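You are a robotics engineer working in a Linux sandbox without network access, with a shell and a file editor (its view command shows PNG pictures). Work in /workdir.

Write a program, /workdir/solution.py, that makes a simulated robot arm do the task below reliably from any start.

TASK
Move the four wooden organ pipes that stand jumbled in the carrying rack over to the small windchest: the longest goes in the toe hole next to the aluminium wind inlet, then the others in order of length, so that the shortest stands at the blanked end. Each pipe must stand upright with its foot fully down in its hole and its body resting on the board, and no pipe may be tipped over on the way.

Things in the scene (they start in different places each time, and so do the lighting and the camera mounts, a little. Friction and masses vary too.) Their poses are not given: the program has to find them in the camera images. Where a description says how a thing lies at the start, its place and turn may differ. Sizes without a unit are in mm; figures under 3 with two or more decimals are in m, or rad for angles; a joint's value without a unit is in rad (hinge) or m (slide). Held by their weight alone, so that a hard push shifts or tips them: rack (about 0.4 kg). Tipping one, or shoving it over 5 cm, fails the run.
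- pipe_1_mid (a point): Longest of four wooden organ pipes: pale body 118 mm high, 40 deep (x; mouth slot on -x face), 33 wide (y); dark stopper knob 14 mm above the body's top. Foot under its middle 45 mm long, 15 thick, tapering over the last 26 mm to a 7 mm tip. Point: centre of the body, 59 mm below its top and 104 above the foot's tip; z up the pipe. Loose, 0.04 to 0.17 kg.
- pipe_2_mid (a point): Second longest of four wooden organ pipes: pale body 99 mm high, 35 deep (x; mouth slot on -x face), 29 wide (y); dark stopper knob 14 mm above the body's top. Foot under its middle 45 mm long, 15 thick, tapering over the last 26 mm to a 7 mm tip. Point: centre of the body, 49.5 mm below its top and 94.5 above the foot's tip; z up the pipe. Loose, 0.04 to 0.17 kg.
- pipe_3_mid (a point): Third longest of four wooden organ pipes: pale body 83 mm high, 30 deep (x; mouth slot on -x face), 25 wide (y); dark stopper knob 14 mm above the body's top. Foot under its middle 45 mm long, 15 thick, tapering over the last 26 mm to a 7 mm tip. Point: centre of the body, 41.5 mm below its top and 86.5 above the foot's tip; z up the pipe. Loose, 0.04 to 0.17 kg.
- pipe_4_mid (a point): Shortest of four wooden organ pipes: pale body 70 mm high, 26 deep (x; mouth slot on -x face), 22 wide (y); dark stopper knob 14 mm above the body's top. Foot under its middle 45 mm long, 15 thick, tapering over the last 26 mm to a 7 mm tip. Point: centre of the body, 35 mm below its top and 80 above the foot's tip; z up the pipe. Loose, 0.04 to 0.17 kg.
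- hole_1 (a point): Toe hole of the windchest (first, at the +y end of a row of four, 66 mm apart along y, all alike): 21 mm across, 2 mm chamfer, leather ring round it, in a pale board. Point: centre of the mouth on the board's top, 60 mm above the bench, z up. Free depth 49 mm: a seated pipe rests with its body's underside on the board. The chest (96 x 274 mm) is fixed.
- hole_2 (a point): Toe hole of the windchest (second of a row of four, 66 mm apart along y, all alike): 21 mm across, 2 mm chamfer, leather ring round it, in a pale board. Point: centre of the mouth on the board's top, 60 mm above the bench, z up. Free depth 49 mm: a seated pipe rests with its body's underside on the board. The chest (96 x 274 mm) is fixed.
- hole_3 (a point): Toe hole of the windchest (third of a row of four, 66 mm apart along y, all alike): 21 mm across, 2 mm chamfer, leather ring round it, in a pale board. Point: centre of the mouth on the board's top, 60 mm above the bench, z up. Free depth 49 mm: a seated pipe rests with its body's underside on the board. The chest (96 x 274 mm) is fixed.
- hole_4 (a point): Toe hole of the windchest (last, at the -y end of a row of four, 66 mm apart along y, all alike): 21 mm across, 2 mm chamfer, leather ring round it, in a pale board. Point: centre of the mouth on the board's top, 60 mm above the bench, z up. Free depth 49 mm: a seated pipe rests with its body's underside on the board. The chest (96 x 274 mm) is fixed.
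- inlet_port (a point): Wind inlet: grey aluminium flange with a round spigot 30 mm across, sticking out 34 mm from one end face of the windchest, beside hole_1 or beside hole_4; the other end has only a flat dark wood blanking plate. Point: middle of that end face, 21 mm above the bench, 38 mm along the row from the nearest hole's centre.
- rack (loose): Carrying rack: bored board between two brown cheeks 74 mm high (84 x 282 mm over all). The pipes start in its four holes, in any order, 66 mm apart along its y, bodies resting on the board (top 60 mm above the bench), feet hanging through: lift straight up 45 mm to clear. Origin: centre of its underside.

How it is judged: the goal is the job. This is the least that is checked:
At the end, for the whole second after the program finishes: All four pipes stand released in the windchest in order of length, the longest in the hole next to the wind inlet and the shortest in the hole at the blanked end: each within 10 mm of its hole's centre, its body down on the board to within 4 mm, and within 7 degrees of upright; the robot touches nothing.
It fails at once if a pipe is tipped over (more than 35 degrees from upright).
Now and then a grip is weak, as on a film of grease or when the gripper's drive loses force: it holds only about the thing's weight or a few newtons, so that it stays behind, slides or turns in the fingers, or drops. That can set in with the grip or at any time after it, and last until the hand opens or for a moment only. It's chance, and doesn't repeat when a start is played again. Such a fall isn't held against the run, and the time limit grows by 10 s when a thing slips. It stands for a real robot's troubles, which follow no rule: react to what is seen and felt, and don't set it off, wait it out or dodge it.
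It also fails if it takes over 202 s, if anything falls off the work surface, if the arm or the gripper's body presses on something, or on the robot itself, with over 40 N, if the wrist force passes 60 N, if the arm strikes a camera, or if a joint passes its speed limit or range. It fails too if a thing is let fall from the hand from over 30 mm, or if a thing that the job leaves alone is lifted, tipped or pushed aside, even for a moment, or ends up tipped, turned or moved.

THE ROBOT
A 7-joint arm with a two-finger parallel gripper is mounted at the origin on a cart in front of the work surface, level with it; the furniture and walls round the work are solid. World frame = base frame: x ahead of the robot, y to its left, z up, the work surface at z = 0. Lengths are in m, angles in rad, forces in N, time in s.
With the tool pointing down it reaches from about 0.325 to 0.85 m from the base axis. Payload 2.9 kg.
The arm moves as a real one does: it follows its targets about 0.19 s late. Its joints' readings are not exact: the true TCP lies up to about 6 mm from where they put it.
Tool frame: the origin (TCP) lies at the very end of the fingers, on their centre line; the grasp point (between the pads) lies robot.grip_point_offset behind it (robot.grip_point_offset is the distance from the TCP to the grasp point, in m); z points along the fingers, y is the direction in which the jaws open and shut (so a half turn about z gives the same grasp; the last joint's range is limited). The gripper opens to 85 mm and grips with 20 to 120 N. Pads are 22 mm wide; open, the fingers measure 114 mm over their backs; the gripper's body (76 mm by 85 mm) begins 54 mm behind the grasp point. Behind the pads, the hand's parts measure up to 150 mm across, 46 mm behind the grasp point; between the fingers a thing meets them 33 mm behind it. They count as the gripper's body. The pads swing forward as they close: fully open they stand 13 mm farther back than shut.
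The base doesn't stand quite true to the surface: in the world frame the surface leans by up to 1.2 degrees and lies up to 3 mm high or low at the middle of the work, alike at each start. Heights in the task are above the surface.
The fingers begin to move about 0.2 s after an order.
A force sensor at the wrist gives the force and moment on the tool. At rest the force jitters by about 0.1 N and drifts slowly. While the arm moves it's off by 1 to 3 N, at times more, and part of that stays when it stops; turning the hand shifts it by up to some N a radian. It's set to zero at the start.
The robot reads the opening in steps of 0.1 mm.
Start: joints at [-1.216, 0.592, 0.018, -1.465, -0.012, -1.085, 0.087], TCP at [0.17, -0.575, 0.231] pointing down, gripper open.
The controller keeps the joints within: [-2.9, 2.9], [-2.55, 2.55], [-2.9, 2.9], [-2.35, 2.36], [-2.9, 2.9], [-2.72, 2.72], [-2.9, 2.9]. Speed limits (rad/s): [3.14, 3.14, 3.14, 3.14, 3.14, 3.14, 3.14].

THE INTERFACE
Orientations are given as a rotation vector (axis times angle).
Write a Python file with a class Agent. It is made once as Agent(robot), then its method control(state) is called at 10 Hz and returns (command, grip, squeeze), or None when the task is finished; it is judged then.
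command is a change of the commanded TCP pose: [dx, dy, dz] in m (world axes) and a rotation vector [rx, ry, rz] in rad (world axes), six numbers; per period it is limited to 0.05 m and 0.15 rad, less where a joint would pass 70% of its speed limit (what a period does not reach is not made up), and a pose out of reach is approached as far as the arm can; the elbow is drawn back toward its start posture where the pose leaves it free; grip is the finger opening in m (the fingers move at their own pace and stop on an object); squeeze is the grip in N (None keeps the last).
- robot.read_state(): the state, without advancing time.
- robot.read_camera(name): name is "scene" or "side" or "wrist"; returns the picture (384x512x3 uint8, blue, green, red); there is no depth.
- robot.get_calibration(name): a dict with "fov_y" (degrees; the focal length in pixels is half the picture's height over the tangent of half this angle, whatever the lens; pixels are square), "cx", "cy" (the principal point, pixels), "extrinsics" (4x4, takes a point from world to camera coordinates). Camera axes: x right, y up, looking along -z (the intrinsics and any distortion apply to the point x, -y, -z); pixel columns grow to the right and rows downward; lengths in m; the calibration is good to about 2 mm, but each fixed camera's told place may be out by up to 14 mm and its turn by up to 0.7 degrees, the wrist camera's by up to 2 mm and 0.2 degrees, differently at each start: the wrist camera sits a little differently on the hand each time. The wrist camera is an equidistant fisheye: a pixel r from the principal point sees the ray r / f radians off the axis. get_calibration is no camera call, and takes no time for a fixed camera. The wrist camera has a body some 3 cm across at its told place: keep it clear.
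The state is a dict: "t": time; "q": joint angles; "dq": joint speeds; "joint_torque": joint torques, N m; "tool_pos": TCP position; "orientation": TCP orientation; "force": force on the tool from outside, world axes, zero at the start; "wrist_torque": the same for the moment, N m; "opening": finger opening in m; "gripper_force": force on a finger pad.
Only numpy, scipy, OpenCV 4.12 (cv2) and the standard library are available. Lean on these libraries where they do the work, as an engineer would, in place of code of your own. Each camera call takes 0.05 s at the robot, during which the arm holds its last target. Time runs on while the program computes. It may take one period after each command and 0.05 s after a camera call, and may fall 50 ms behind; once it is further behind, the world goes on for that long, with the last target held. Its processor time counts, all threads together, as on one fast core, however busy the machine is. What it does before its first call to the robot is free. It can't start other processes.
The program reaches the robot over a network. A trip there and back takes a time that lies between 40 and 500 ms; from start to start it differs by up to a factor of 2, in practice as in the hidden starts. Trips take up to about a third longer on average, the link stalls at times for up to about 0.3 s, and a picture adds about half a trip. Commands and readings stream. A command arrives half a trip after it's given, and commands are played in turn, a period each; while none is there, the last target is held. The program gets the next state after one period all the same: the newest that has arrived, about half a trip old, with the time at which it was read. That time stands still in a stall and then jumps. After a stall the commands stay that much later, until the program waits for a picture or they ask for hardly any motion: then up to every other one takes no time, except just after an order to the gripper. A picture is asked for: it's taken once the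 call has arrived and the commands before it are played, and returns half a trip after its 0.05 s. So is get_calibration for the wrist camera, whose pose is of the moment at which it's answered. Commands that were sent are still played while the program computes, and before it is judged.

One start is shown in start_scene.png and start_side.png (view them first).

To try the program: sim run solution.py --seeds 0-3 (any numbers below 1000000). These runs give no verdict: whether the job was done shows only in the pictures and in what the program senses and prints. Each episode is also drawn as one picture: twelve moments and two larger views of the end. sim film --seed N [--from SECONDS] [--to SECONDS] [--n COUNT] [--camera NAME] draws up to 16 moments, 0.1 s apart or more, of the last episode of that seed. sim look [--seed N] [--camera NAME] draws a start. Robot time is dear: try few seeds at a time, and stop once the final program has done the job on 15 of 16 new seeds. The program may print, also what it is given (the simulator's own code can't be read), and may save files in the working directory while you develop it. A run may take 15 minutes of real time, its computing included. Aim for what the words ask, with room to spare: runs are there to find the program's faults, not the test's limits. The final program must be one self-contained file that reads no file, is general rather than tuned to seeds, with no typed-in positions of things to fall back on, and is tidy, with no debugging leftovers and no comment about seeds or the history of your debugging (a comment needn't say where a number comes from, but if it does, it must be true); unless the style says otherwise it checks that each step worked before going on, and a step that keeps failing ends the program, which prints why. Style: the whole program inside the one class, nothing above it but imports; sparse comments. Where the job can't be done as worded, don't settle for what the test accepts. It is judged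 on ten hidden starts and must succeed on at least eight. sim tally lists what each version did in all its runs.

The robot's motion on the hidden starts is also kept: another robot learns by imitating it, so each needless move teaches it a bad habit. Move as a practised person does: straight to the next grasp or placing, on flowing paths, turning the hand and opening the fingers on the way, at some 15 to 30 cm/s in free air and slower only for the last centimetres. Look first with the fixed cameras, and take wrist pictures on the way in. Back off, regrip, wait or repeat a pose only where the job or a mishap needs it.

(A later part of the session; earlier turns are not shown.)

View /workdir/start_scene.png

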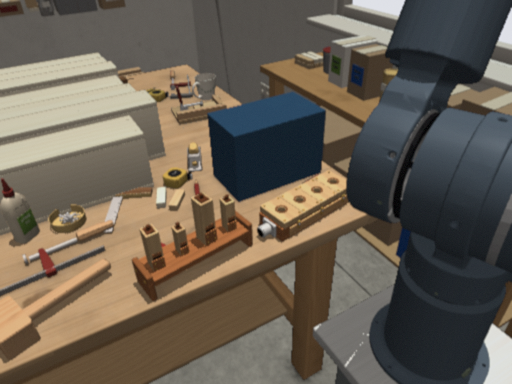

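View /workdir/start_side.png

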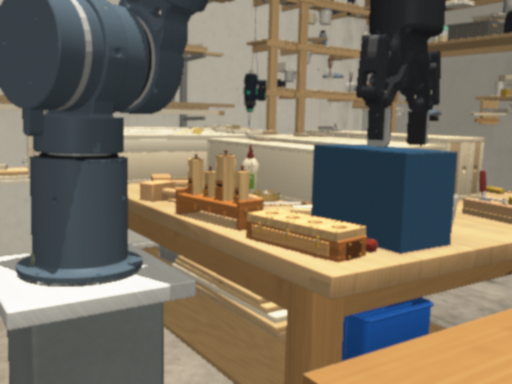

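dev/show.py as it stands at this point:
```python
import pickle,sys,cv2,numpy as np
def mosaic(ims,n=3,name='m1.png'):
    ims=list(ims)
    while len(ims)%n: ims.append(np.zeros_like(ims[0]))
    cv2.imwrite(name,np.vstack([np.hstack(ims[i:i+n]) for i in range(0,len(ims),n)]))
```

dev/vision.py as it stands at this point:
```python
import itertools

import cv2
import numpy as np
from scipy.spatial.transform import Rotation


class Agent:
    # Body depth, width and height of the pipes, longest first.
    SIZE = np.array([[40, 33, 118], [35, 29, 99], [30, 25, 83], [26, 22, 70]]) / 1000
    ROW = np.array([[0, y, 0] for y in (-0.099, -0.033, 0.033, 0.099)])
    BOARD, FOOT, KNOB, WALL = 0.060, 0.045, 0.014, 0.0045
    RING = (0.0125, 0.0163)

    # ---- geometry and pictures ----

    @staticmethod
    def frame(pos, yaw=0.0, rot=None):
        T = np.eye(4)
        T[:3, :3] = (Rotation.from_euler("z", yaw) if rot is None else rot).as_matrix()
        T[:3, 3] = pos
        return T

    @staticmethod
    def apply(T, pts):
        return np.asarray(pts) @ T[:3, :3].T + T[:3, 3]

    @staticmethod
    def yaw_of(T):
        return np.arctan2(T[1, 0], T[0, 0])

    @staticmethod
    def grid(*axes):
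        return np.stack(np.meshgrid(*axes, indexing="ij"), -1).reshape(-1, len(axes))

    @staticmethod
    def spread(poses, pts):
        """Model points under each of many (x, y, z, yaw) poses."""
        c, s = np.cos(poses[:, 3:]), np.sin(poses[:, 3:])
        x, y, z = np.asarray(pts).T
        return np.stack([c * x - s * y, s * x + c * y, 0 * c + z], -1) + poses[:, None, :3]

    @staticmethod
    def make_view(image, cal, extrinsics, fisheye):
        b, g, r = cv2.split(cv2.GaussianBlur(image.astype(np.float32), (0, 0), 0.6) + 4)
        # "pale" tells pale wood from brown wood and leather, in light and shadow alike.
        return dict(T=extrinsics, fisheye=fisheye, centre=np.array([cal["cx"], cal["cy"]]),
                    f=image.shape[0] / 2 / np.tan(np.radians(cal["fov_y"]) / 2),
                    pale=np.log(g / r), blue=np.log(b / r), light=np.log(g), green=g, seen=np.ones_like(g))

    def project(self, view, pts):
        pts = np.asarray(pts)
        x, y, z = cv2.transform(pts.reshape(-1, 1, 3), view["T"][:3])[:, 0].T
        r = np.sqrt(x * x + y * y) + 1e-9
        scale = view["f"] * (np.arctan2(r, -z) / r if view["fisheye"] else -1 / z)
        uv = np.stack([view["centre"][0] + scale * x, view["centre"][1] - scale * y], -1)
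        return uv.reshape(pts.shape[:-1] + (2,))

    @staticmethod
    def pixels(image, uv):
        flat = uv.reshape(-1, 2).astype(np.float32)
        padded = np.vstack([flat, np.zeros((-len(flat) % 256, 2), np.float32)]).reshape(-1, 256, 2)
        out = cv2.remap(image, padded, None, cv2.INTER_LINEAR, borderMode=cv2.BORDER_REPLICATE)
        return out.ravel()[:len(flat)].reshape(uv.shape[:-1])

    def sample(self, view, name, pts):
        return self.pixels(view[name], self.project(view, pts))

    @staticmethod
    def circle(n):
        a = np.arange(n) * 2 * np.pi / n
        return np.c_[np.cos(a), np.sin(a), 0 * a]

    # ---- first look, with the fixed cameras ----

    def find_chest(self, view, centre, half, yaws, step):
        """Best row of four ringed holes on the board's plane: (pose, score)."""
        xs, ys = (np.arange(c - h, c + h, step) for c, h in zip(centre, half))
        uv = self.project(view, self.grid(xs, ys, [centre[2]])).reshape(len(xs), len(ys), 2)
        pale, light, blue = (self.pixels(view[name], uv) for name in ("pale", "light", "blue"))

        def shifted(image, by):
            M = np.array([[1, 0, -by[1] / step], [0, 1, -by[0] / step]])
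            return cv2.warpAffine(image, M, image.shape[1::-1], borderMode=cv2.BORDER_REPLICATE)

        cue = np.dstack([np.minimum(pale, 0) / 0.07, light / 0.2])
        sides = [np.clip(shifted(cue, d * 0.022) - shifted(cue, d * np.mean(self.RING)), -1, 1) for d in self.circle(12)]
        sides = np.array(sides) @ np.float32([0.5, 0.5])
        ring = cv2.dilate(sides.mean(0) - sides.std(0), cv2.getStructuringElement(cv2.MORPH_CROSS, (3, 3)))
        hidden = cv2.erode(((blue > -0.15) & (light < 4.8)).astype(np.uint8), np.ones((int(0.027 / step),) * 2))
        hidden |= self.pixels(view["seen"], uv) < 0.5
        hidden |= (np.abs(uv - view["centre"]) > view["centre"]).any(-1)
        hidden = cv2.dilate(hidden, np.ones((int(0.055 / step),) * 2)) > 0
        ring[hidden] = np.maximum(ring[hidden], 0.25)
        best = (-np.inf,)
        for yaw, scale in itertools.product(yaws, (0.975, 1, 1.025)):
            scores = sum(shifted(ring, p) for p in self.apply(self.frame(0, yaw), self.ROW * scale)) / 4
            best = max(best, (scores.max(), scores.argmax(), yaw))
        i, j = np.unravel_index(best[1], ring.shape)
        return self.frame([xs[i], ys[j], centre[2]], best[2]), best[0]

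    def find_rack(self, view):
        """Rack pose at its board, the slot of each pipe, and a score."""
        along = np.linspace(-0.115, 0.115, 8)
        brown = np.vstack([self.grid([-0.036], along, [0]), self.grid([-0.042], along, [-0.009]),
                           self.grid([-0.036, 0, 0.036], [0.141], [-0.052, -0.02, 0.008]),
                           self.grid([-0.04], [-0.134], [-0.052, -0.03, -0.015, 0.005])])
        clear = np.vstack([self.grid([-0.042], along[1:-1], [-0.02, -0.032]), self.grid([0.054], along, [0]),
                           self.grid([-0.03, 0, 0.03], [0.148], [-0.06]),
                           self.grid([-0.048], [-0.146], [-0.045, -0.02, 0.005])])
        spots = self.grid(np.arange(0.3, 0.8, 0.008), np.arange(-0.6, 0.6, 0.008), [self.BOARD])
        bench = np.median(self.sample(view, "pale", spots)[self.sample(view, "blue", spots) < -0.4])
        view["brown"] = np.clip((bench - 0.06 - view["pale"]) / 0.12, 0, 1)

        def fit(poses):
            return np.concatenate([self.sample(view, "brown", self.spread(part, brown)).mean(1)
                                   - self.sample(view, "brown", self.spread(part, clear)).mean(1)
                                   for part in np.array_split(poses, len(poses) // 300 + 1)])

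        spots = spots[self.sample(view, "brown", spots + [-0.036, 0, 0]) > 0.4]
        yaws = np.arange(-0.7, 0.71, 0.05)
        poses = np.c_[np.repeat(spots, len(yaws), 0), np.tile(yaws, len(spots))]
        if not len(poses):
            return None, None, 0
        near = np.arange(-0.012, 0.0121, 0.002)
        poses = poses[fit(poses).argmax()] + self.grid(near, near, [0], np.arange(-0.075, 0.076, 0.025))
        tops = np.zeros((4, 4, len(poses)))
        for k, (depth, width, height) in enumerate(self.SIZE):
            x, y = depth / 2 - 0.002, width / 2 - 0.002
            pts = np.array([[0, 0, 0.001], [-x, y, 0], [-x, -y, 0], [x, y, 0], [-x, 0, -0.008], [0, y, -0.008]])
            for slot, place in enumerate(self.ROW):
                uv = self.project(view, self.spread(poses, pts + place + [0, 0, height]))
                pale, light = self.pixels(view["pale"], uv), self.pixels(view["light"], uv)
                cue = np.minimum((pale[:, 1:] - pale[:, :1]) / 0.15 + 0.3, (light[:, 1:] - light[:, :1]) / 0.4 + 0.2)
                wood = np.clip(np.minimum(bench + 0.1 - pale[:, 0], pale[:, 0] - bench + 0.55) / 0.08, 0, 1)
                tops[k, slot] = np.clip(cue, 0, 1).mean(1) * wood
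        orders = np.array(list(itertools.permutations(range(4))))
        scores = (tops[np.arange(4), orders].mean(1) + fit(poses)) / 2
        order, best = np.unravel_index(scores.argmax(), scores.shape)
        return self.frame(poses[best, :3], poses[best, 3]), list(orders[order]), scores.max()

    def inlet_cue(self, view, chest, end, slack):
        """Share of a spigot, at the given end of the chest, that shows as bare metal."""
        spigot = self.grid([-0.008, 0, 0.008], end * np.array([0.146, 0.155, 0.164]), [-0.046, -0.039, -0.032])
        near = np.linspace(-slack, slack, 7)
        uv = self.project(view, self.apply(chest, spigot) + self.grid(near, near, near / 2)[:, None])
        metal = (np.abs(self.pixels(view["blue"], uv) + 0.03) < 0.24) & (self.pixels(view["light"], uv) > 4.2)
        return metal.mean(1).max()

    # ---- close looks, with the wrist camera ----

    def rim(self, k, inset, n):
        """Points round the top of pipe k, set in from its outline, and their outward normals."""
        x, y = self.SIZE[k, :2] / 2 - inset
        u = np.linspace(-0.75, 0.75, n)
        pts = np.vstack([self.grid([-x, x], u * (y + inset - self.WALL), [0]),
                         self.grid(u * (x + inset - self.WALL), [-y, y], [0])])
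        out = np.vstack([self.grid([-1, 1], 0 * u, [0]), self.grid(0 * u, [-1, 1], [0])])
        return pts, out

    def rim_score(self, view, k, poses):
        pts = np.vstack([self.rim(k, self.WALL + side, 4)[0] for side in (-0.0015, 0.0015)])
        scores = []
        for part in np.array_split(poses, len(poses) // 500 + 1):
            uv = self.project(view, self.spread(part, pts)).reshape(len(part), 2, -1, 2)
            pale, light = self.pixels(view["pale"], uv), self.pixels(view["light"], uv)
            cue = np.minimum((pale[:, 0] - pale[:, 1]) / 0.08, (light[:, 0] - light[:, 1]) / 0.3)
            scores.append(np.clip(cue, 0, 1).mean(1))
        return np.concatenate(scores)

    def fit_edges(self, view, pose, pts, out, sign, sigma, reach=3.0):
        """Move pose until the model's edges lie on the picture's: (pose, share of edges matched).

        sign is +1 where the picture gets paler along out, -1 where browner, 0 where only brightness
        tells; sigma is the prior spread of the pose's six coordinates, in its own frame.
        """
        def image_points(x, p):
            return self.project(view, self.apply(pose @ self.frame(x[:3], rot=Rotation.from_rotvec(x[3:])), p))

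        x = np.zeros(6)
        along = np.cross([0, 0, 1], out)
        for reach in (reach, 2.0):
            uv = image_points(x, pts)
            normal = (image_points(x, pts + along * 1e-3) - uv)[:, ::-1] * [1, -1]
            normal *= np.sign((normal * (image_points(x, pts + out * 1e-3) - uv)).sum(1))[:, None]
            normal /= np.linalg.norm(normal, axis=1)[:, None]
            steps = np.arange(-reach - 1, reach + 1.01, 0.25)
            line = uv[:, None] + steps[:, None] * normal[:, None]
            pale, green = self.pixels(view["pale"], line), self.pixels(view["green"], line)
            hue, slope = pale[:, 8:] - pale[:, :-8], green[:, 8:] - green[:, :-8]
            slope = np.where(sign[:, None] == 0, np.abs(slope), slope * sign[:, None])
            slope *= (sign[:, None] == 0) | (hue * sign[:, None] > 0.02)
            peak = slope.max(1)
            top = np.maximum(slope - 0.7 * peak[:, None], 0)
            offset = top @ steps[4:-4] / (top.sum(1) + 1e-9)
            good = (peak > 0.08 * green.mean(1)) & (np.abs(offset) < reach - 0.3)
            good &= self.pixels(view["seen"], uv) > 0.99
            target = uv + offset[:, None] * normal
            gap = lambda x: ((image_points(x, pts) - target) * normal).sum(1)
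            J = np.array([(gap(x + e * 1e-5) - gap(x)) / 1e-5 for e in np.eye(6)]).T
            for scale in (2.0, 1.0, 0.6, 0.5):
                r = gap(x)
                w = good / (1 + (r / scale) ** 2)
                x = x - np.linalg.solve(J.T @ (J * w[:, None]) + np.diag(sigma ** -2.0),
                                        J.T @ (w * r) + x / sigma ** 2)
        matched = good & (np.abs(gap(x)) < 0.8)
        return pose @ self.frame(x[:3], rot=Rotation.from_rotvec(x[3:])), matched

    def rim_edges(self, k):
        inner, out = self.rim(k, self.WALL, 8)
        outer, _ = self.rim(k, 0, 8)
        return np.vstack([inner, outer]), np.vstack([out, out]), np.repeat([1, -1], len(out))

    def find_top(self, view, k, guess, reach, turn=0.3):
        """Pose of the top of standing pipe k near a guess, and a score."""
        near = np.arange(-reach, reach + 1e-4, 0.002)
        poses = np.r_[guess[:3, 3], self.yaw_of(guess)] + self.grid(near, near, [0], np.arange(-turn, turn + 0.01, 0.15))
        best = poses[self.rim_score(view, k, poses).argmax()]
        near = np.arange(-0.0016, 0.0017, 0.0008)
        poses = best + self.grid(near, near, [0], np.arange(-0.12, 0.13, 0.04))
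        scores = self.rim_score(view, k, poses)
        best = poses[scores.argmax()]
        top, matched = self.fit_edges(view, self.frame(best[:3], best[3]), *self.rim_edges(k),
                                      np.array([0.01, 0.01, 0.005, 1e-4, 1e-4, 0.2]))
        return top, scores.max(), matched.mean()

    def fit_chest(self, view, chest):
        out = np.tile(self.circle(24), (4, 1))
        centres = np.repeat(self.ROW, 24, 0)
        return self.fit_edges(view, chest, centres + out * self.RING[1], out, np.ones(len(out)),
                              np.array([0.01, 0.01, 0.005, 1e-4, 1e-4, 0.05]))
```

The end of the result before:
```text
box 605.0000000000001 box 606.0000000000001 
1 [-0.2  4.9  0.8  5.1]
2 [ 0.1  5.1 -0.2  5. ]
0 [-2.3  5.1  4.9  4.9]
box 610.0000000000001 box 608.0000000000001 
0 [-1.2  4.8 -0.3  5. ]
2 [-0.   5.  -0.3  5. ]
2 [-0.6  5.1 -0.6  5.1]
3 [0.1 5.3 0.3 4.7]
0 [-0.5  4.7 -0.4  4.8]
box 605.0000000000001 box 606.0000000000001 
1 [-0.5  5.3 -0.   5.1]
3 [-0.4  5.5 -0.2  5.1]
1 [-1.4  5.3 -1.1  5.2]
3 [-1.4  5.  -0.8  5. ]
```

```bash
cd /workdir; sed -i 's/0.014, 0.0045/0.014, 0.005/' dev/vision.py; cat > dev/motion.py <<'E'

    # ---- motion ----

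    def __init__(self, robot):
        cv2.setNumThreads(1)
        self.robot = robot
        self.state = robot.read_state()
        self.pos = np.array(self.state["tool_pos"])
        self.rot = Rotation.from_rotvec(self.state["orientation"])
        self.grip = self.state["opening"]
        self.forces = []
        self.tops = {}
        self.held = None
        self.job = self.run()

    def control(self, state):
        self.state = state
        self.forces.append(np.array(state["force"]))
        try:
            pos, rot = next(self.job)
        except StopIteration:
            return None
        except RuntimeError as error:
            print("Stopped:", error)
            return None
        command = np.r_[pos - self.pos, (rot * self.rot.inv()).as_rotvec()]
        self.pos, self.rot = pos, rot
        return command, self.grip, self.SQUEEZE

    def tool(self):
        return self.frame(self.state["tool_pos"], rot=Rotation.from_rotvec(self.state["orientation"]))

    def hold(self, periods):
        for _ in range(periods):
            yield self.pos, self.rot

    def hand(self, pos, yaw):
        """Tool pointing down, jaws across a pipe of this yaw as nearly as the last joint allows."""
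        return Rotation.from_euler("xz", [np.pi, max(yaw - np.pi / 2, np.arctan2(pos[1], pos[0]) - 2.75)])

    def follow(self, points, speeds, rot=None, turn=(0.0, 1.0), blend=0.45):
        """Stream a smoothed polyline; the hand turns over the given share of the time."""
        points = np.vstack([self.pos, points])
        times = np.r_[0, np.cumsum(np.linalg.norm(np.diff(points, axis=0), axis=1) / speeds + 1e-6)]
        start = self.rot
        spin = np.zeros(3) if rot is None else (rot * start.inv()).as_rotvec()
        times *= max(1, 1.5 * np.linalg.norm(spin) / (turn[1] - turn[0]) / (times[-1] + blend))
        n = int(np.ceil((times[-1] + blend) / 0.1))
        lags = np.linspace(0, blend, 21)
        weights = np.minimum(np.minimum(lags, lags[::-1]), blend / 4)
        for u in np.arange(1, n + 1) / n:
            t = u * (times[-1] + blend) - lags
            pos = np.array([np.interp(t, times, axis) @ weights for axis in points.T]) / weights.sum()
            share = np.clip((u - turn[0]) / (turn[1] - turn[0]), 0, 1)
            yield pos, Rotation.from_rotvec(spin * share ** 2 * (3 - 2 * share)) * start

    def route(self, start, goal, hang, radius):
        """Shortest way over the standing pipes for a hand with something hanging below it."""
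        path = np.linspace(start, goal, 61)
        path[1:-1, :2] *= np.maximum(1, 0.38 / np.hypot(*path[1:-1, :2].T))[:, None]
        for top in self.tops.values():
            near = np.hypot(*(path[:, :2] - top[:2, 3]).T) < radius
            path[near, 2] = np.maximum(path[near, 2], top[2, 3] + self.KNOB + hang + 0.028)
        u = np.linspace(0, 1, len(path))
        outline = np.r_[np.c_[u, path[:, 2]], [[0, -1], [1, -1]]]
        upper = np.sort([i for i in ConvexHull(outline).vertices if i < len(path)])
        path[:, 2] = np.interp(u, u[upper], path[upper, 2])
        return np.vstack([start, path, goal])

    # ---- the job ----

    def look(self, name):
        image = self.robot.read_camera(name)
        self.state = self.robot.read_state()
        if name != "wrist":
            cal = self.robot.get_calibration(name)
            return self.make_view(image, cal, np.array(cal["extrinsics"]), False)
        return self.make_view(image, self.wrist_cal, self.hand_eye @ np.linalg.inv(self.tool()), True)

    def survey(self):
        self.wrist_cal = self.robot.get_calibration("wrist")
        self.hand_eye = np.array(self.wrist_cal["extrinsics"]) @ self.tool()
        for _ in range(3):
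            scene, side = self.look("scene"), self.look("side")
            self.chest, chest_score = self.find_chest(scene, (0.55, 0, self.BOARD), (0.25, 0.6),
                                                      np.arange(-0.7, 0.71, 0.035), 0.003)
            rack, slots, rack_score = self.find_rack(scene)
            inlet = self.inlet_cue(scene, self.chest, 1, 0.006) - 0.5 * max(
                self.inlet_cue(scene, self.chest, -1, 0.006), self.inlet_cue(side, self.chest, -1, 0.025))
            if chest_score > 0.35 and rack_score > 0.35:
                break
        else:
            raise RuntimeError("the rack and the windchest were not both found")
        self.holes = self.ROW[::-1] if inlet > 0 else self.ROW
        self.tops = {k: rack @ self.frame(self.ROW[slot] + [0, 0, self.SIZE[k, 2]]) for k, slot in enumerate(slots)}
        print('survey', chest_score, rack_score, inlet, slots, self.chest[:3, 3], rack[:3, 3])

    def mask_pipes(self, view, tops):
        for k, top in tops.items():
            x, y, h = self.SIZE[k] * [0.5, 0.5, 1] + 0.001
            corners = np.vstack([self.grid([-x, x], [-y, y], [0, -h / 2, -h]), [[0, 0, self.KNOB]]])
            outline = cv2.convexHull(self.project(view, self.apply(top, corners)).round().astype(np.int32))
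            cv2.fillConvexPoly(view["seen"], outline, 0)

    def pick(self, k):
        top = self.tops[k]
        hover = top[:3, 3] + [0, 0, 0.075 if k == 0 else 0.05]
        self.grip = self.SIZE[k, 0] + 0.022
        yield from self.follow(self.route(self.pos, hover, 0, 0.09), 0.28, self.hand(hover, self.yaw_of(top)), (0.15, 0.95))
        yield from self.hold(2)
        view = self.look("wrist")
        new, score, matched = self.find_top(view, k, top, 0.03 if k == 0 else 0.02)
        print('top', k, new[:3, 3] - top[:3, 3], new[2, 3] - self.SIZE[k, 2], self.yaw_of(new) - self.yaw_of(top), score, matched)
        if score + matched < 1.2:
            raise RuntimeError("pipe not found")
        for j in range(k + 1, 4):
            self.tops[j][:3, 3] += new[:3, 3] - top[:3, 3]
        top = self.tops[k] = new
        goal = top[:3, 3] - [0, 0, self.BITE] + self.pos - self.state["tool_pos"]
        yield from self.follow([goal + [0, 0, self.BITE + 0.025], goal + [0, 0, 0.01], goal], np.array([0.15, 0.15, 0.06]),
                               self.hand(goal, self.yaw_of(top)), (0, 0.6), 0.3)
        self.grip = 0.0
        for _ in range(25):
            yield from self.hold(1)
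            if self.state["gripper_force"] > 0.5 * self.SQUEEZE:
                break
        print('grip', self.state['opening'], self.state['gripper_force'], self.state['force'], top[:3,3]-self.state['tool_pos'])
        self.held = np.linalg.inv(self.tool()) @ self.tops.pop(k)
        self.held[:3, :3] = Rotation.from_euler("xz", [np.pi, -np.pi / 2]).as_matrix()

    def place(self, k):
        height = self.SIZE[k, 2]
        hang = height + self.FOOT - self.BITE
        hover = self.apply(self.chest, self.holes[k]) + [0, 0, hang + 0.75 * height]
        path = self.route(self.pos + [0, 0, self.FOOT + 0.045], hover, hang, 0.06)
        yield from self.follow(np.vstack([self.pos + [0, 0, 0.01], path]), np.r_[0.08, np.full(len(path), 0.25)],
                               self.hand(hover, self.yaw_of(self.chest)), (0.3, 0.95))
        yield from self.hold(2)
        view = self.look("wrist")
        guess = self.tool() @ self.held
        top, score, matched = self.find_top(view, k, guess, 0.004, 0)
        print('held', top[:3, 3] - guess[:3, 3], self.yaw_of(top) - self.yaw_of(guess), score, matched)
        self.mask_pipes(view, {**self.tops, k: guess})
        hole = self.apply(self.chest, self.holes[k])
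        chest, score = self.find_chest(view, self.chest[:3, 3], (0.09, 0.16), [self.yaw_of(self.chest)], 0.0015)
        chest, matched = self.fit_chest(view, chest)
        print('chest', chest[:3, 3] - self.chest[:3, 3], chest[2, 3], self.yaw_of(chest) - self.yaw_of(self.chest), score, matched.reshape(4, -1).sum(1))
        if np.linalg.norm(self.apply(chest, self.holes[k]) - hole) > 0.035:
            raise RuntimeError("chest moved")
        self.chest = chest
        hole = self.apply(self.chest, self.holes[k])
        seat = self.pos + hole + [0, 0, height] - top[:3, 3]
        up = np.array([0, 0, 1.0])
        yield from self.follow([seat + up * (self.FOOT + 0.025), seat + up * (self.FOOT + 0.005), seat + up * 0.008, seat + up * 0.003],
                               np.array([0.15, 0.12, 0.06, 0.03]), blend=0.3)
        yield from self.hold(5)
        base = np.mean(self.forces[-2:], 0)
        for i in range(8):
            yield self.pos - up * 0.001, self.rot
            yield from self.hold(4)
            print('  seat', (self.pos - seat)[2].round(4), (self.state['tool_pos'] - self.pos).round(4), (self.state['force'] - base).round(1))
            if self.state['force'][2] - base[2] > 5:
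                break
        self.tops[k] = self.chest @ self.frame(self.holes[k] + [0, 0, height])
        self.grip = self.SIZE[k, 0] + 0.022
        for _ in range(25):
            yield from self.hold(1)
            if self.state["opening"] > self.SIZE[k, 0] + 0.006:
                break

    def run(self):
        self.survey()
        for k in range(4):
            yield from self.pick(k)
            yield from self.place(k)
        goal = self.apply(self.chest, [0, 0.05, 0.24])
        yield from self.follow(self.route(self.pos, goal, 0, 0.09), 0.25)
        yield from self.hold(2)
        view = self.look("wrist")
        for k in range(4):
            top, score, matched = self.find_top(view, k, self.tops[k], 0.012)
            print('final', top[:3, 3] - self.tops[k][:3, 3], score, matched)
E
cat > dev/wrap.py <<'E'

import pickle, os, time
np.set_printoptions(precision=4, suppress=True, linewidth=170)
Base = Agent
class Agent(Base):
    def __init__(s, robot):
        s.pics = []; s.log = []
        super().__init__(robot)
    def make_view(s, image, cal, ex, fish):
        s.pics.append(dict(im=image, cal=cal, ex=ex, fish=fish, st=s.state, pos=s.pos, tops={k: v.copy() for k, v in s.tops.items()}, held=s.held, chest=getattr(s, 'chest', None)))
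        return Base.make_view(image, cal, ex, fish)
    def save(s):
        if not hasattr(s, 'name'):
            s.name = 'data/run_%03d.pkl' % len([f for f in os.listdir('data') if f.startswith('run_')]); print(s.name)
        pickle.dump((s.pics, s.log), open(s.name, 'wb'))
    def control(s, st):
        r = super().control(st)
        s.log.append((st, s.pos, s.grip))
        if r is None or len(s.log) % 40 == 1: s.save()
        return r
E
cat > dev/build.sh <<'E'
cat dev/vision.py dev/motion.py > solution.py; cat solution.py dev/wrap.py > dev/logged.py
E
sed -i 's/^from scipy.spatial.transform/from scipy.spatial import ConvexHull\n&/; s/^    RING = .*/&\n    BITE, SQUEEZE = 0.030, 30.0/' dev/vision.py; sh dev/build.sh; sim run dev/logged.py --seeds 0
```

```text
seed 0: ran (10.75 s, 0.37 s of it while the program computed)
  peaks (forces smoothed over 0.04 s; joint_speed as a share of its limit): {'wrist_N': 14.72, 'joint_speed': 0.31}
  printed:
    survey 0.8745619 0.8455117717385292 1.0 [np.int64(3), np.int64(1), np.int64(0), np.int64(2)] [0.48  0.297 0.06 ] [ 0.442 -0.056  0.06 ]
    data/run_000.pkl
    top 0 [ 0.0083  0.0118 -0.0003] 0.059691500865898445 -0.10145389300253059 1.0 0.484375
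    grip 0.039437 33.08324575424194 [ 2.8796 -1.0636  3.5747] [0.0003 0.002  0.0296]
    held [-0.0024 -0.0039  0.0017] -0.002165006207577286 1.0 0.40625
    chest [ 0.0107 -0.0532 -0.    ] 0.05999655809480257 0.03514549049582452 0.71259946 [ 3 21 23 24]
    Stopped: chest moved
seed 0 drawn, picture: /workdir/pics/film_5_0.png
1 run
```

```bash
cd /workdir; cat > dev/v.py <<'E'
import sys;sys.path.insert(0,'dev')
from show import *
np.set_printoptions(precision=4,suppress=True,linewidth=170)
P,L=pickle.load(open(f'data/run_{int(sys.argv[1]):03d}.pkl','rb'))
ims=[p['im'] for p in P if p['fish']]
mosaic([cv2.resize(i[40:350,140:370],None,fx=2,fy=2,interpolation=cv2.INTER_CUBIC) for i in ims],4)
if len(sys.argv)>2:
  for s,p,g in L:
    if float(sys.argv[2])<=s['t']<=float(sys.argv[3]): print('%.2f'%s['t'],p,s['tool_pos'],s['force'].round(1),s['wrist_torque'].round(2),'%.4f %.0f %.3f'%(s['opening'],s['gripper_force'],g))
E
python3 dev/v.py 0 3.5 11
```

View /workdir/m1.png

```text
3.59 [ 0.432  -0.0013  0.2514] [ 0.3754 -0.1312  0.2509] [ 2.1 -0.5  0. ] [-0.02 -0.07 -0.  ] 0.0620 0 0.062
3.69 [0.4418 0.0202 0.2522] [ 0.3849 -0.1056  0.2505] [ 2.3 -1.4 -0.1] [-0.02 -0.06 -0.01] 0.0620 0 0.062
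3.78 [0.4483 0.0345 0.2527] [ 0.3955 -0.0825  0.2525] [ 3.  -1.5  0.4] [-0.03 -0.1   0.01] 0.0620 0 0.062
3.89 [0.4514 0.0414 0.253 ] [ 0.4087 -0.0553  0.256 ] [ 3.2 -1.  -0.2] [-0.04 -0.08 -0.01] 0.0620 0 0.062
4.00 [0.4519 0.0425 0.253 ] [ 0.4212 -0.028   0.2572] [ 2.2 -0.6 -0. ] [-0.04 -0.08 -0.01] 0.0620 0 0.062
4.09 [0.4519 0.0425 0.253 ] [ 0.431  -0.0059  0.2578] [ 3.2 -1.2  0.2] [-0.02 -0.1   0.  ] 0.0620 0 0.062
4.19 [0.4519 0.0425 0.253 ] [0.4402 0.0148 0.2583] [ 3.6 -1.2  0.2] [ 0.   -0.1  -0.01] 0.0620 0 0.062
4.29 [0.4521 0.0427 0.2519] [0.4464 0.0293 0.2586] [ 3.2 -0.3 -0. ] [ 0.02 -0.12  0.  ] 0.0620 0 0.062
4.78 [0.4532 0.044  0.2457] [0.4509 0.0427 0.2535] [ 2.7 -1.4 -0. ] [-0.05 -0.1  -0.  ] 0.0620 0 0.062
4.86 [0.4553 0.0463 0.2342] [0.4509 0.0422 0.2535] [ 2.9 -1.2 -0.2] [-0.04 -0.11 -0.01] 0.0620 0 0.062
4.97 [0.4577 0.049  0.2207] [0.4509 0.042  0.2536] [ 3.  -1.1  0.1] [-0.04 -0.1   0.  ] 0.0620 0 0.062
5.05 [0.4597 0.0513 0.2072] [0.4508 0.0418 0.2534] [ 2.8 -1.2  0.1] [-0.03 -0.09  0.  ] 0.0620 0 0.062
5.15 [0.4608 0.0525 0.1934] [0.4498 0.0412 0.2516] [ 2.3 -1.4 -0.1] [-0.04 -0.1  -0.  ] 0.0620 0 0.062
5.26 [0.461  0.0527 0.1795] [0.4522 0.0429 0.2455] [ 2.9 -1.9  0.5] [-0.06 -0.08 -0.  ] 0.0620 0 0.062
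5.37 [0.461  0.0527 0.1662] [0.4589 0.0469 0.2351] [ 4.2 -1.2  1.1] [-0.03 -0.19 -0.  ] 0.0620 0 0.062
5.46 [0.461  0.0527 0.1561] [0.459 0.049 0.222] [ 2.9 -1.6  0.1] [-0.05 -0.12 -0.  ] 0.0620 0 0.062
5.57 [0.461  0.0527 0.1501] [0.4598 0.051  0.2065] [ 3.2 -1.9  0.4] [-0.04 -0.12  0.01] 0.0620 0 0.062
5.65 [0.461  0.0527 0.1475] [0.4609 0.0521 0.195 ] [ 3.3 -1.4  0.5] [-0.04 -0.14  0.  ] 0.0620 0 0.062
5.77 [0.461  0.0527 0.1471] [0.4614 0.0527 0.179 ] [ 4.  -1.9 -0. ] [-0.04 -0.12 -0.  ] 0.0620 0 0.062
5.87 [0.461  0.0527 0.1471] [0.4612 0.0529 0.1663] [ 3.9 -2.  -0.1] [-0.05 -0.14  0.01] 0.0620 0 0.000
5.97 [0.461  0.0527 0.1471] [0.4604 0.0527 0.1565] [ 4.1 -1.7  0.1] [-0.05 -0.12 -0.01] 0.0620 0 0.000
6.05 [0.461  0.0527 0.1471] [0.4599 0.0524 0.1516] [ 3.5 -1.7 -0.4] [-0.05 -0.12  0.  ] 0.0620 0 0.000
6.16 [0.461  0.0527 0.1471] [0.4601 0.0524 0.1489] [ 3.6 -1.5 -0.2] [-0.05 -0.13  0.01] 0.0620 0 0.000
6.26 [0.461  0.0527 0.1471] [0.4603 0.0524 0.1484] [ 3.6 -1.6 -0.1] [-0.06 -0.14  0.  ] 0.0620 0 0.000
6.36 [0.461  0.0527 0.1471] [0.4601 0.0524 0.1482] [ 3.7 -1.6 -0.3] [-0.06 -0.12  0.01] 0.0525 0 0.000
6.47 [0.461  0.0527 0.1474] [0.4599 0.0522 0.1481] [ 2.9 -1.1  3.6] [0.04 0.11 0.  ] 0.0394 33 0.000
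6.55 [0.461  0.0527 0.1499] [0.4598 0.0521 0.148 ] [ 4.6 -1.1 10.2] [ 0.15 -0.17 -0.01] 0.0394 34 0.000
6.66 [0.461  0.0527 0.1577] [0.4598 0.0521 0.148 ] [ 5.7 -0.6 12.3] [ 0.22 -0.5  -0.01] 0.0394 34 0.000
6.77 [0.461  0.0527 0.1727] [0.4597 0.052  0.148 ] [ 6.7 -0.5 13.8] [ 0.28 -0.81 -0.02] 0.0394 34 0.000
6.87 [0.461  0.0528 0.1936] [0.4596 0.0519 0.148 ] [ 7.5 -0.3 14.3] [ 0.31 -1.07 -0.01] 0.0394 35 0.000
6.97 [0.4611 0.0562 0.215 ] [0.4591 0.0518 0.1481] [ 7.3 -0.5 10. ] [ 0.24 -0.95 -0.02] 0.0394 34 0.000
7.07 [0.4614 0.0666 0.2307] [0.4584 0.0516 0.1481] [ 4.5 -0.9  5.4] [ 0.14 -0.48 -0.02] 0.0394 34 0.000
7.17 [0.4618 0.0842 0.24  ] [0.4549 0.0512 0.151 ] [ 4.1 -0.9 -3. ] [ 0.03 -0.33 -0.01] 0.0394 33 0.000
7.26 [0.4624 0.1076 0.2442] [0.4547 0.0516 0.1643] [ 3.5 -1.3 -2.4] [-0.05 -0.15  0.  ] 0.0394 33 0.000
7.37 [0.463  0.1321 0.2474] [0.456  0.0536 0.1855] [ 4.  -1.8 -1.5] [-0.08 -0.14  0.01] 0.0394 33 0.000
7.46 [0.4636 0.1567 0.2505] [0.4566 0.0581 0.204 ] [ 3.3 -1.5 -0.9] [-0.11 -0.11  0.  ] 0.0394 33 0.000
7.57 [0.4642 0.1812 0.2537] [0.4578 0.0679 0.2219] [ 3.9 -2.  -1.1] [-0.11 -0.14 -0.  ] 0.0394 33 0.000
7.65 [0.4649 0.2058 0.2569] [0.4582 0.0789 0.2312] [ 3.2 -2.6 -0.9] [-0.12 -0.13 -0.  ] 0.0394 33 0.000
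7.77 [0.4655 0.2303 0.2601] [0.4587 0.1017 0.2383] [ 3.3 -1.7 -1.1] [-0.09 -0.13  0.  ] 0.0394 33 0.000
7.87 [0.4661 0.2548 0.2633] [0.4594 0.1257 0.2431] [ 3.6 -1.5 -1. ] [-0.06 -0.12 -0.01] 0.0394 33 0.000
7.97 [0.4667 0.2794 0.2665] [0.4607 0.1522 0.2493] [ 2.7 -1.6 -1.7] [-0.05 -0.09  0.02] 0.0394 33 0.000
8.06 [0.4673 0.3039 0.2696] [0.4618 0.1726 0.2537] [ 3.3 -0.9 -1.4] [-0.04 -0.12  0.  ] 0.0394 33 0.000
8.15 [0.4679 0.3285 0.2728] [0.4623 0.195  0.2566] [ 2.2 -1.6 -1.6] [-0.04 -0.1  -0.  ] 0.0394 33 0.000
8.27 [0.4686 0.3529 0.276 ] [0.4637 0.2244 0.2604] [ 3.2 -0.9 -1.3] [-0.03 -0.11 -0.  ] 0.0394 33 0.000
8.36 [0.4691 0.3738 0.2787] [0.4644 0.248  0.2627] [ 2.3 -1.9 -1.3] [-0.02 -0.08  0.01] 0.0394 33 0.000
8.47 [0.4694 0.3877 0.2805] [0.465  0.2742 0.2658] [ 1.6 -1.1 -1.4] [-0.02 -0.08  0.01] 0.0394 33 0.000
8.57 [0.4696 0.3944 0.2814] [0.4656 0.2987 0.2689] [ 2.6 -1.  -2.1] [-0.03 -0.07 -0.01] 0.0394 33 0.000
8.66 [0.4696 0.3955 0.2815] [0.4662 0.3212 0.2717] [ 2.  -1.9 -2.2] [-0.02 -0.07 -0.  ] 0.0394 33 0.000
8.77 [0.4696 0.3955 0.2815] [0.4667 0.347  0.2747] [ 2.7 -0.2 -1.5] [ 0.   -0.06 -0.  ] 0.0394 33 0.000
8.87 [0.4696 0.3955 0.2815] [0.4669 0.3675 0.2767] [ 1.1  0.3 -1.9] [ 0.05 -0.05  0.01] 0.0394 33 0.000
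8.97 [0.4696 0.3955 0.2815] [0.467  0.3819 0.278 ] [ 1.  -0.4 -0.9] [ 0.05 -0.03 -0.01] 0.0394 33 0.000
```

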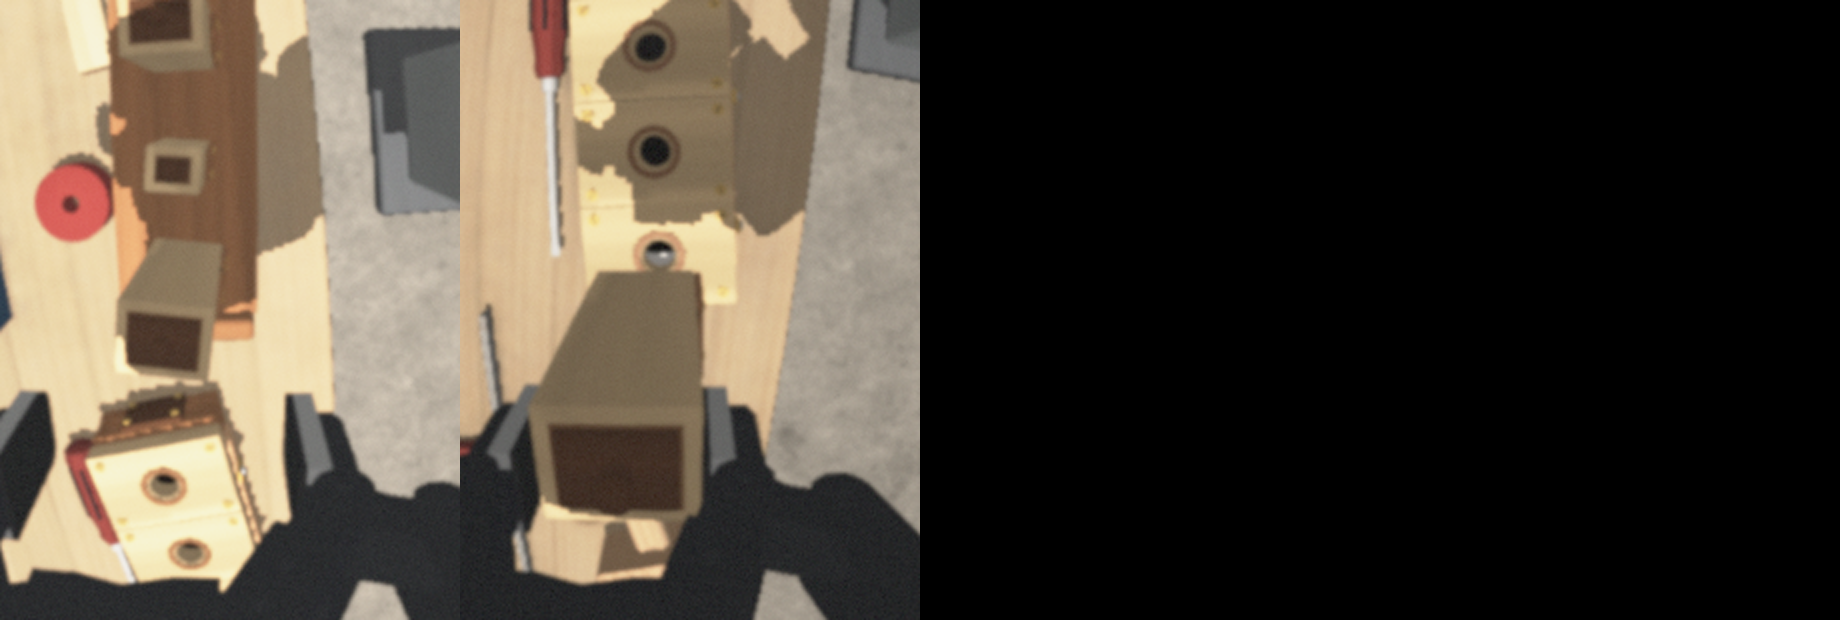

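```bash
cd /workdir; python3 - <<'E'
s=open('dev/vision.py').read()
s=s.replace('def find_chest(self, view, centre, half, yaws, step):','def find_chest(self, view, centre, half, yaws, step, pull=0.0):')
s=s.replace('''        best = (-np.inf,)
''','''        cost = pull * np.hypot(xs[:, None] - centre[0], ys - centre[1])
        best = (-np.inf,)
''').replace('self.ROW * scale)) / 4\n','self.ROW * scale)) / 4 - cost\n')
s=s.replace('''        along = np.cross([0, 0, 1], out)
''','''        along = np.cross([0, 0, 1], out) if along is None else along
''').replace('sigma, reach=3.0):','sigma, along=None):').replace('for reach in (reach, 2.0):','for reach in (3.0, 2.0):')
s=s.replace('''    def fit_chest(''','''    def find_held(self, view, k, guess):
        """Pose of the top of the pipe in the fingers, which may have slid or swung, and a score."""
        depth, width, height = self.SIZE[k]
        shifts = self.grid(np.arange(-0.003, 0.0031, 0.001), np.arange(-0.008, 0.0081, 0.001), np.arange(-0.03, 0.007, 0.002))
        poses = np.c_[self.apply(guess, shifts), np.full(len(shifts), self.yaw_of(guess))]
        scores = self.rim_score(view, k, poses)
        best = (scores - np.linalg.norm(shifts, axis=1)).argmax()
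        pts, out, sign = self.rim_edges(k)
        sigma = np.array([0.005, 0.005, 0.01, 0.005, 0.003, 0.02])
        top, _ = self.fit_edges(view, guess @ self.frame(shifts[best]), pts, out, sign, sigma)
        sill = self.grid(np.linspace(-0.4, 0.4, 12) * depth, [-width / 2], [-height])
        swings = np.arange(-0.12, 0.121, 0.005)
        tops = [top @ self.frame(0, rot=Rotation.from_euler("x", a)) for a in swings]
        light = self.sample(view, "light", [self.apply(T, sill + [[[0, -0.001, 0]], [[0, 0.001, 0]]]) for T in tops])
        step = np.abs(np.clip((light[:, 0] - light[:, 1]) / 0.12, -1, 1).mean(1))
        top = tops[(step - 5 * np.abs(swings)).argmax()]
        out = np.vstack([out, np.tile([0, -1, 0], (len(sill), 1))])
        sigma[3] = 0.02
        top, _ = self.fit_edges(view, top, np.vstack([pts, sill]), out, np.r_[sign, np.zeros(len(sill))], sigma)
        return top, scores[best]

    def fit_chest(''')
s=s.replace('''        along = np.cross([0, 0, 1], out) if along is None else along
''','''        along = np.cross([0, 0, 1], out)
''').replace('sigma, along=None):','sigma):')
open('dev/vision.py','w').write(s)
s=open('dev/motion.py').read()
s=s.replace('''        top, score, matched = self.find_top(view, k, guess, 0.004, 0)
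        print('held', top[:3, 3] - guess[:3, 3], self.yaw_of(top) - self.yaw_of(guess), score, matched)
        self.mask_pipes(view, {**self.tops, k: guess})''','''        top, score = self.find_held(view, k, guess)
        print('held', top[:3, 3] - guess[:3, 3], Rotation.from_matrix(guess[:3,:3].T@top[:3,:3]).as_rotvec(), score)
        self.mask_pipes(view, {**self.tops, k: top})''')
s=s.replace('[self.yaw_of(self.chest)], 0.0015)','[self.yaw_of(self.chest)], 0.0015, 1.5)')
s=s.replace("seat = self.pos + hole + [0, 0, height] - top[:3, 3]","seat = self.pos + hole - self.apply(top, [0, 0, -height - 0.01]) - [0, 0, 0.01]")
open('dev/motion.py','w').write(s)
E
sh dev/build.sh; sim run dev/logged.py --seeds 0; python3 dev/v.py 1
```

View /workdir/m1.png

```text
seed 0: ran (50.4 s, 0.32 s of it while the program computed)
  peaks (forces smoothed over 0.04 s; joint_speed as a share of its limit): {'wrist_N': 29.32, 'joint_speed': 0.31}
  printed:
    survey 0.8745619058609009 0.8455117717385292 1.0 [np.int64(3), np.int64(1), np.int64(0), np.int64(2)] [0.48  0.297 0.06 ] [ 0.442 -0.056  0.06 ]
    data/run_001.pkl
    top 0 [ 0.0084  0.0119 -0.001 ] 0.059017326013393545 -0.10386804762613149 1.0 0.5
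    grip 0.03955 33.34506154060364 [ 3.1461 -1.8384  4.166 ] [0.0002 0.0019 0.0295]
    held [-0.0023 -0.004   0.0025] [0.0204 0.0001 0.0003] 0.9987701
    chest [ 0.0015  0.0121 -0.0007] 0.059321505892160814 0.03557178866602606 0.684355278956084 [21 23 24 14]
      seat 0.002 [-0.0012 -0.0011  0.0019] [-0.7 -0.  12.2]
    top 1 [-0.0021 -0.0038 -0.    ] 0.05901387597309238 0.04271156202811665 1.0 0.59375
    grip 0.034464999999999996 30.945217609405518 [ 2.9771 -1.1249 -0.1939] [-0.0023 -0.0006  0.03  ]
    held [-0.0007  0.0002  0.0019] [0.0045 0.0001 0.001 ] 0.99704677
    chest [0.     0.     0.0011] 0.06041399568706201 0.0012748098370444771 0.7657911882400515 [24 24 23  0]
      seat 0.002 [-0.0018 -0.001   0.001 ] [ 0.7 -0.   0. ]
      seat 0.001 [-0.0018 -0.0012  0.0016] [-0.2  0.3 10.4]
    top 2 [-0.0017  0.005  -0.0018] 0.05725395602418347 0.07014215692832602 1.0 0.578125
    grip 0.029493 35.98945677280426 [ 2.5062 -0.0052  4.8769] [-0.0018  0.0012  0.0299]
    held [-0.0006 -0.0032  0.003 ] [ 0.0265  0.0001 -0.0031] 0.9385776
    chest [ 0.0004 -0.0008 -0.0002] 0.060200236286924516 -0.000936005596720052 0.5451426768302919 [24 21  0  0]
      seat 0.002 [-0.0022 -0.0011  0.0005] [0.1 0.1 2.5]
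      seat 0.001 [-0.0021 -0.0012  0.0013] [-2.6  0.8 18. ]
    top 3 [-0.0082  0.0005  0.0009] 0.05816517124231482 -0.08656938336364366 0.9496544 0.75
    grip 0.025537999999999998 33.956369161605835 [ 2.9427 -1.2883  7.1621] [-0.001  -0.0001  0.0293]
    held [-0.0018 -0.0027  0.0044] [-0.0324 -0.      0.0021] 0.88806725
    chest [ 0.0008 -0.0012  0.0004] 0.060586831121228535 -0.002285532891893788 0.3126288258124907 [22  0  0  0]
      seat 0.002 [-0.0022 -0.0003  0.0015] [-1.6  1.   9.8]
    final [ 0.0027 -0.003  -0.0025] 1.0 0.90625
    final [ 0.0013  0.0006 -0.0022] 1.0 0.609375
    final [-0.0006 -0.0006 -0.0004] 0.99151886 0.625
    final [-0.      0.0023 -0.001 ] 1.0 0.71875
seed 0 drawn, picture: /workdir/pics/film_6_0.png
1 run
```

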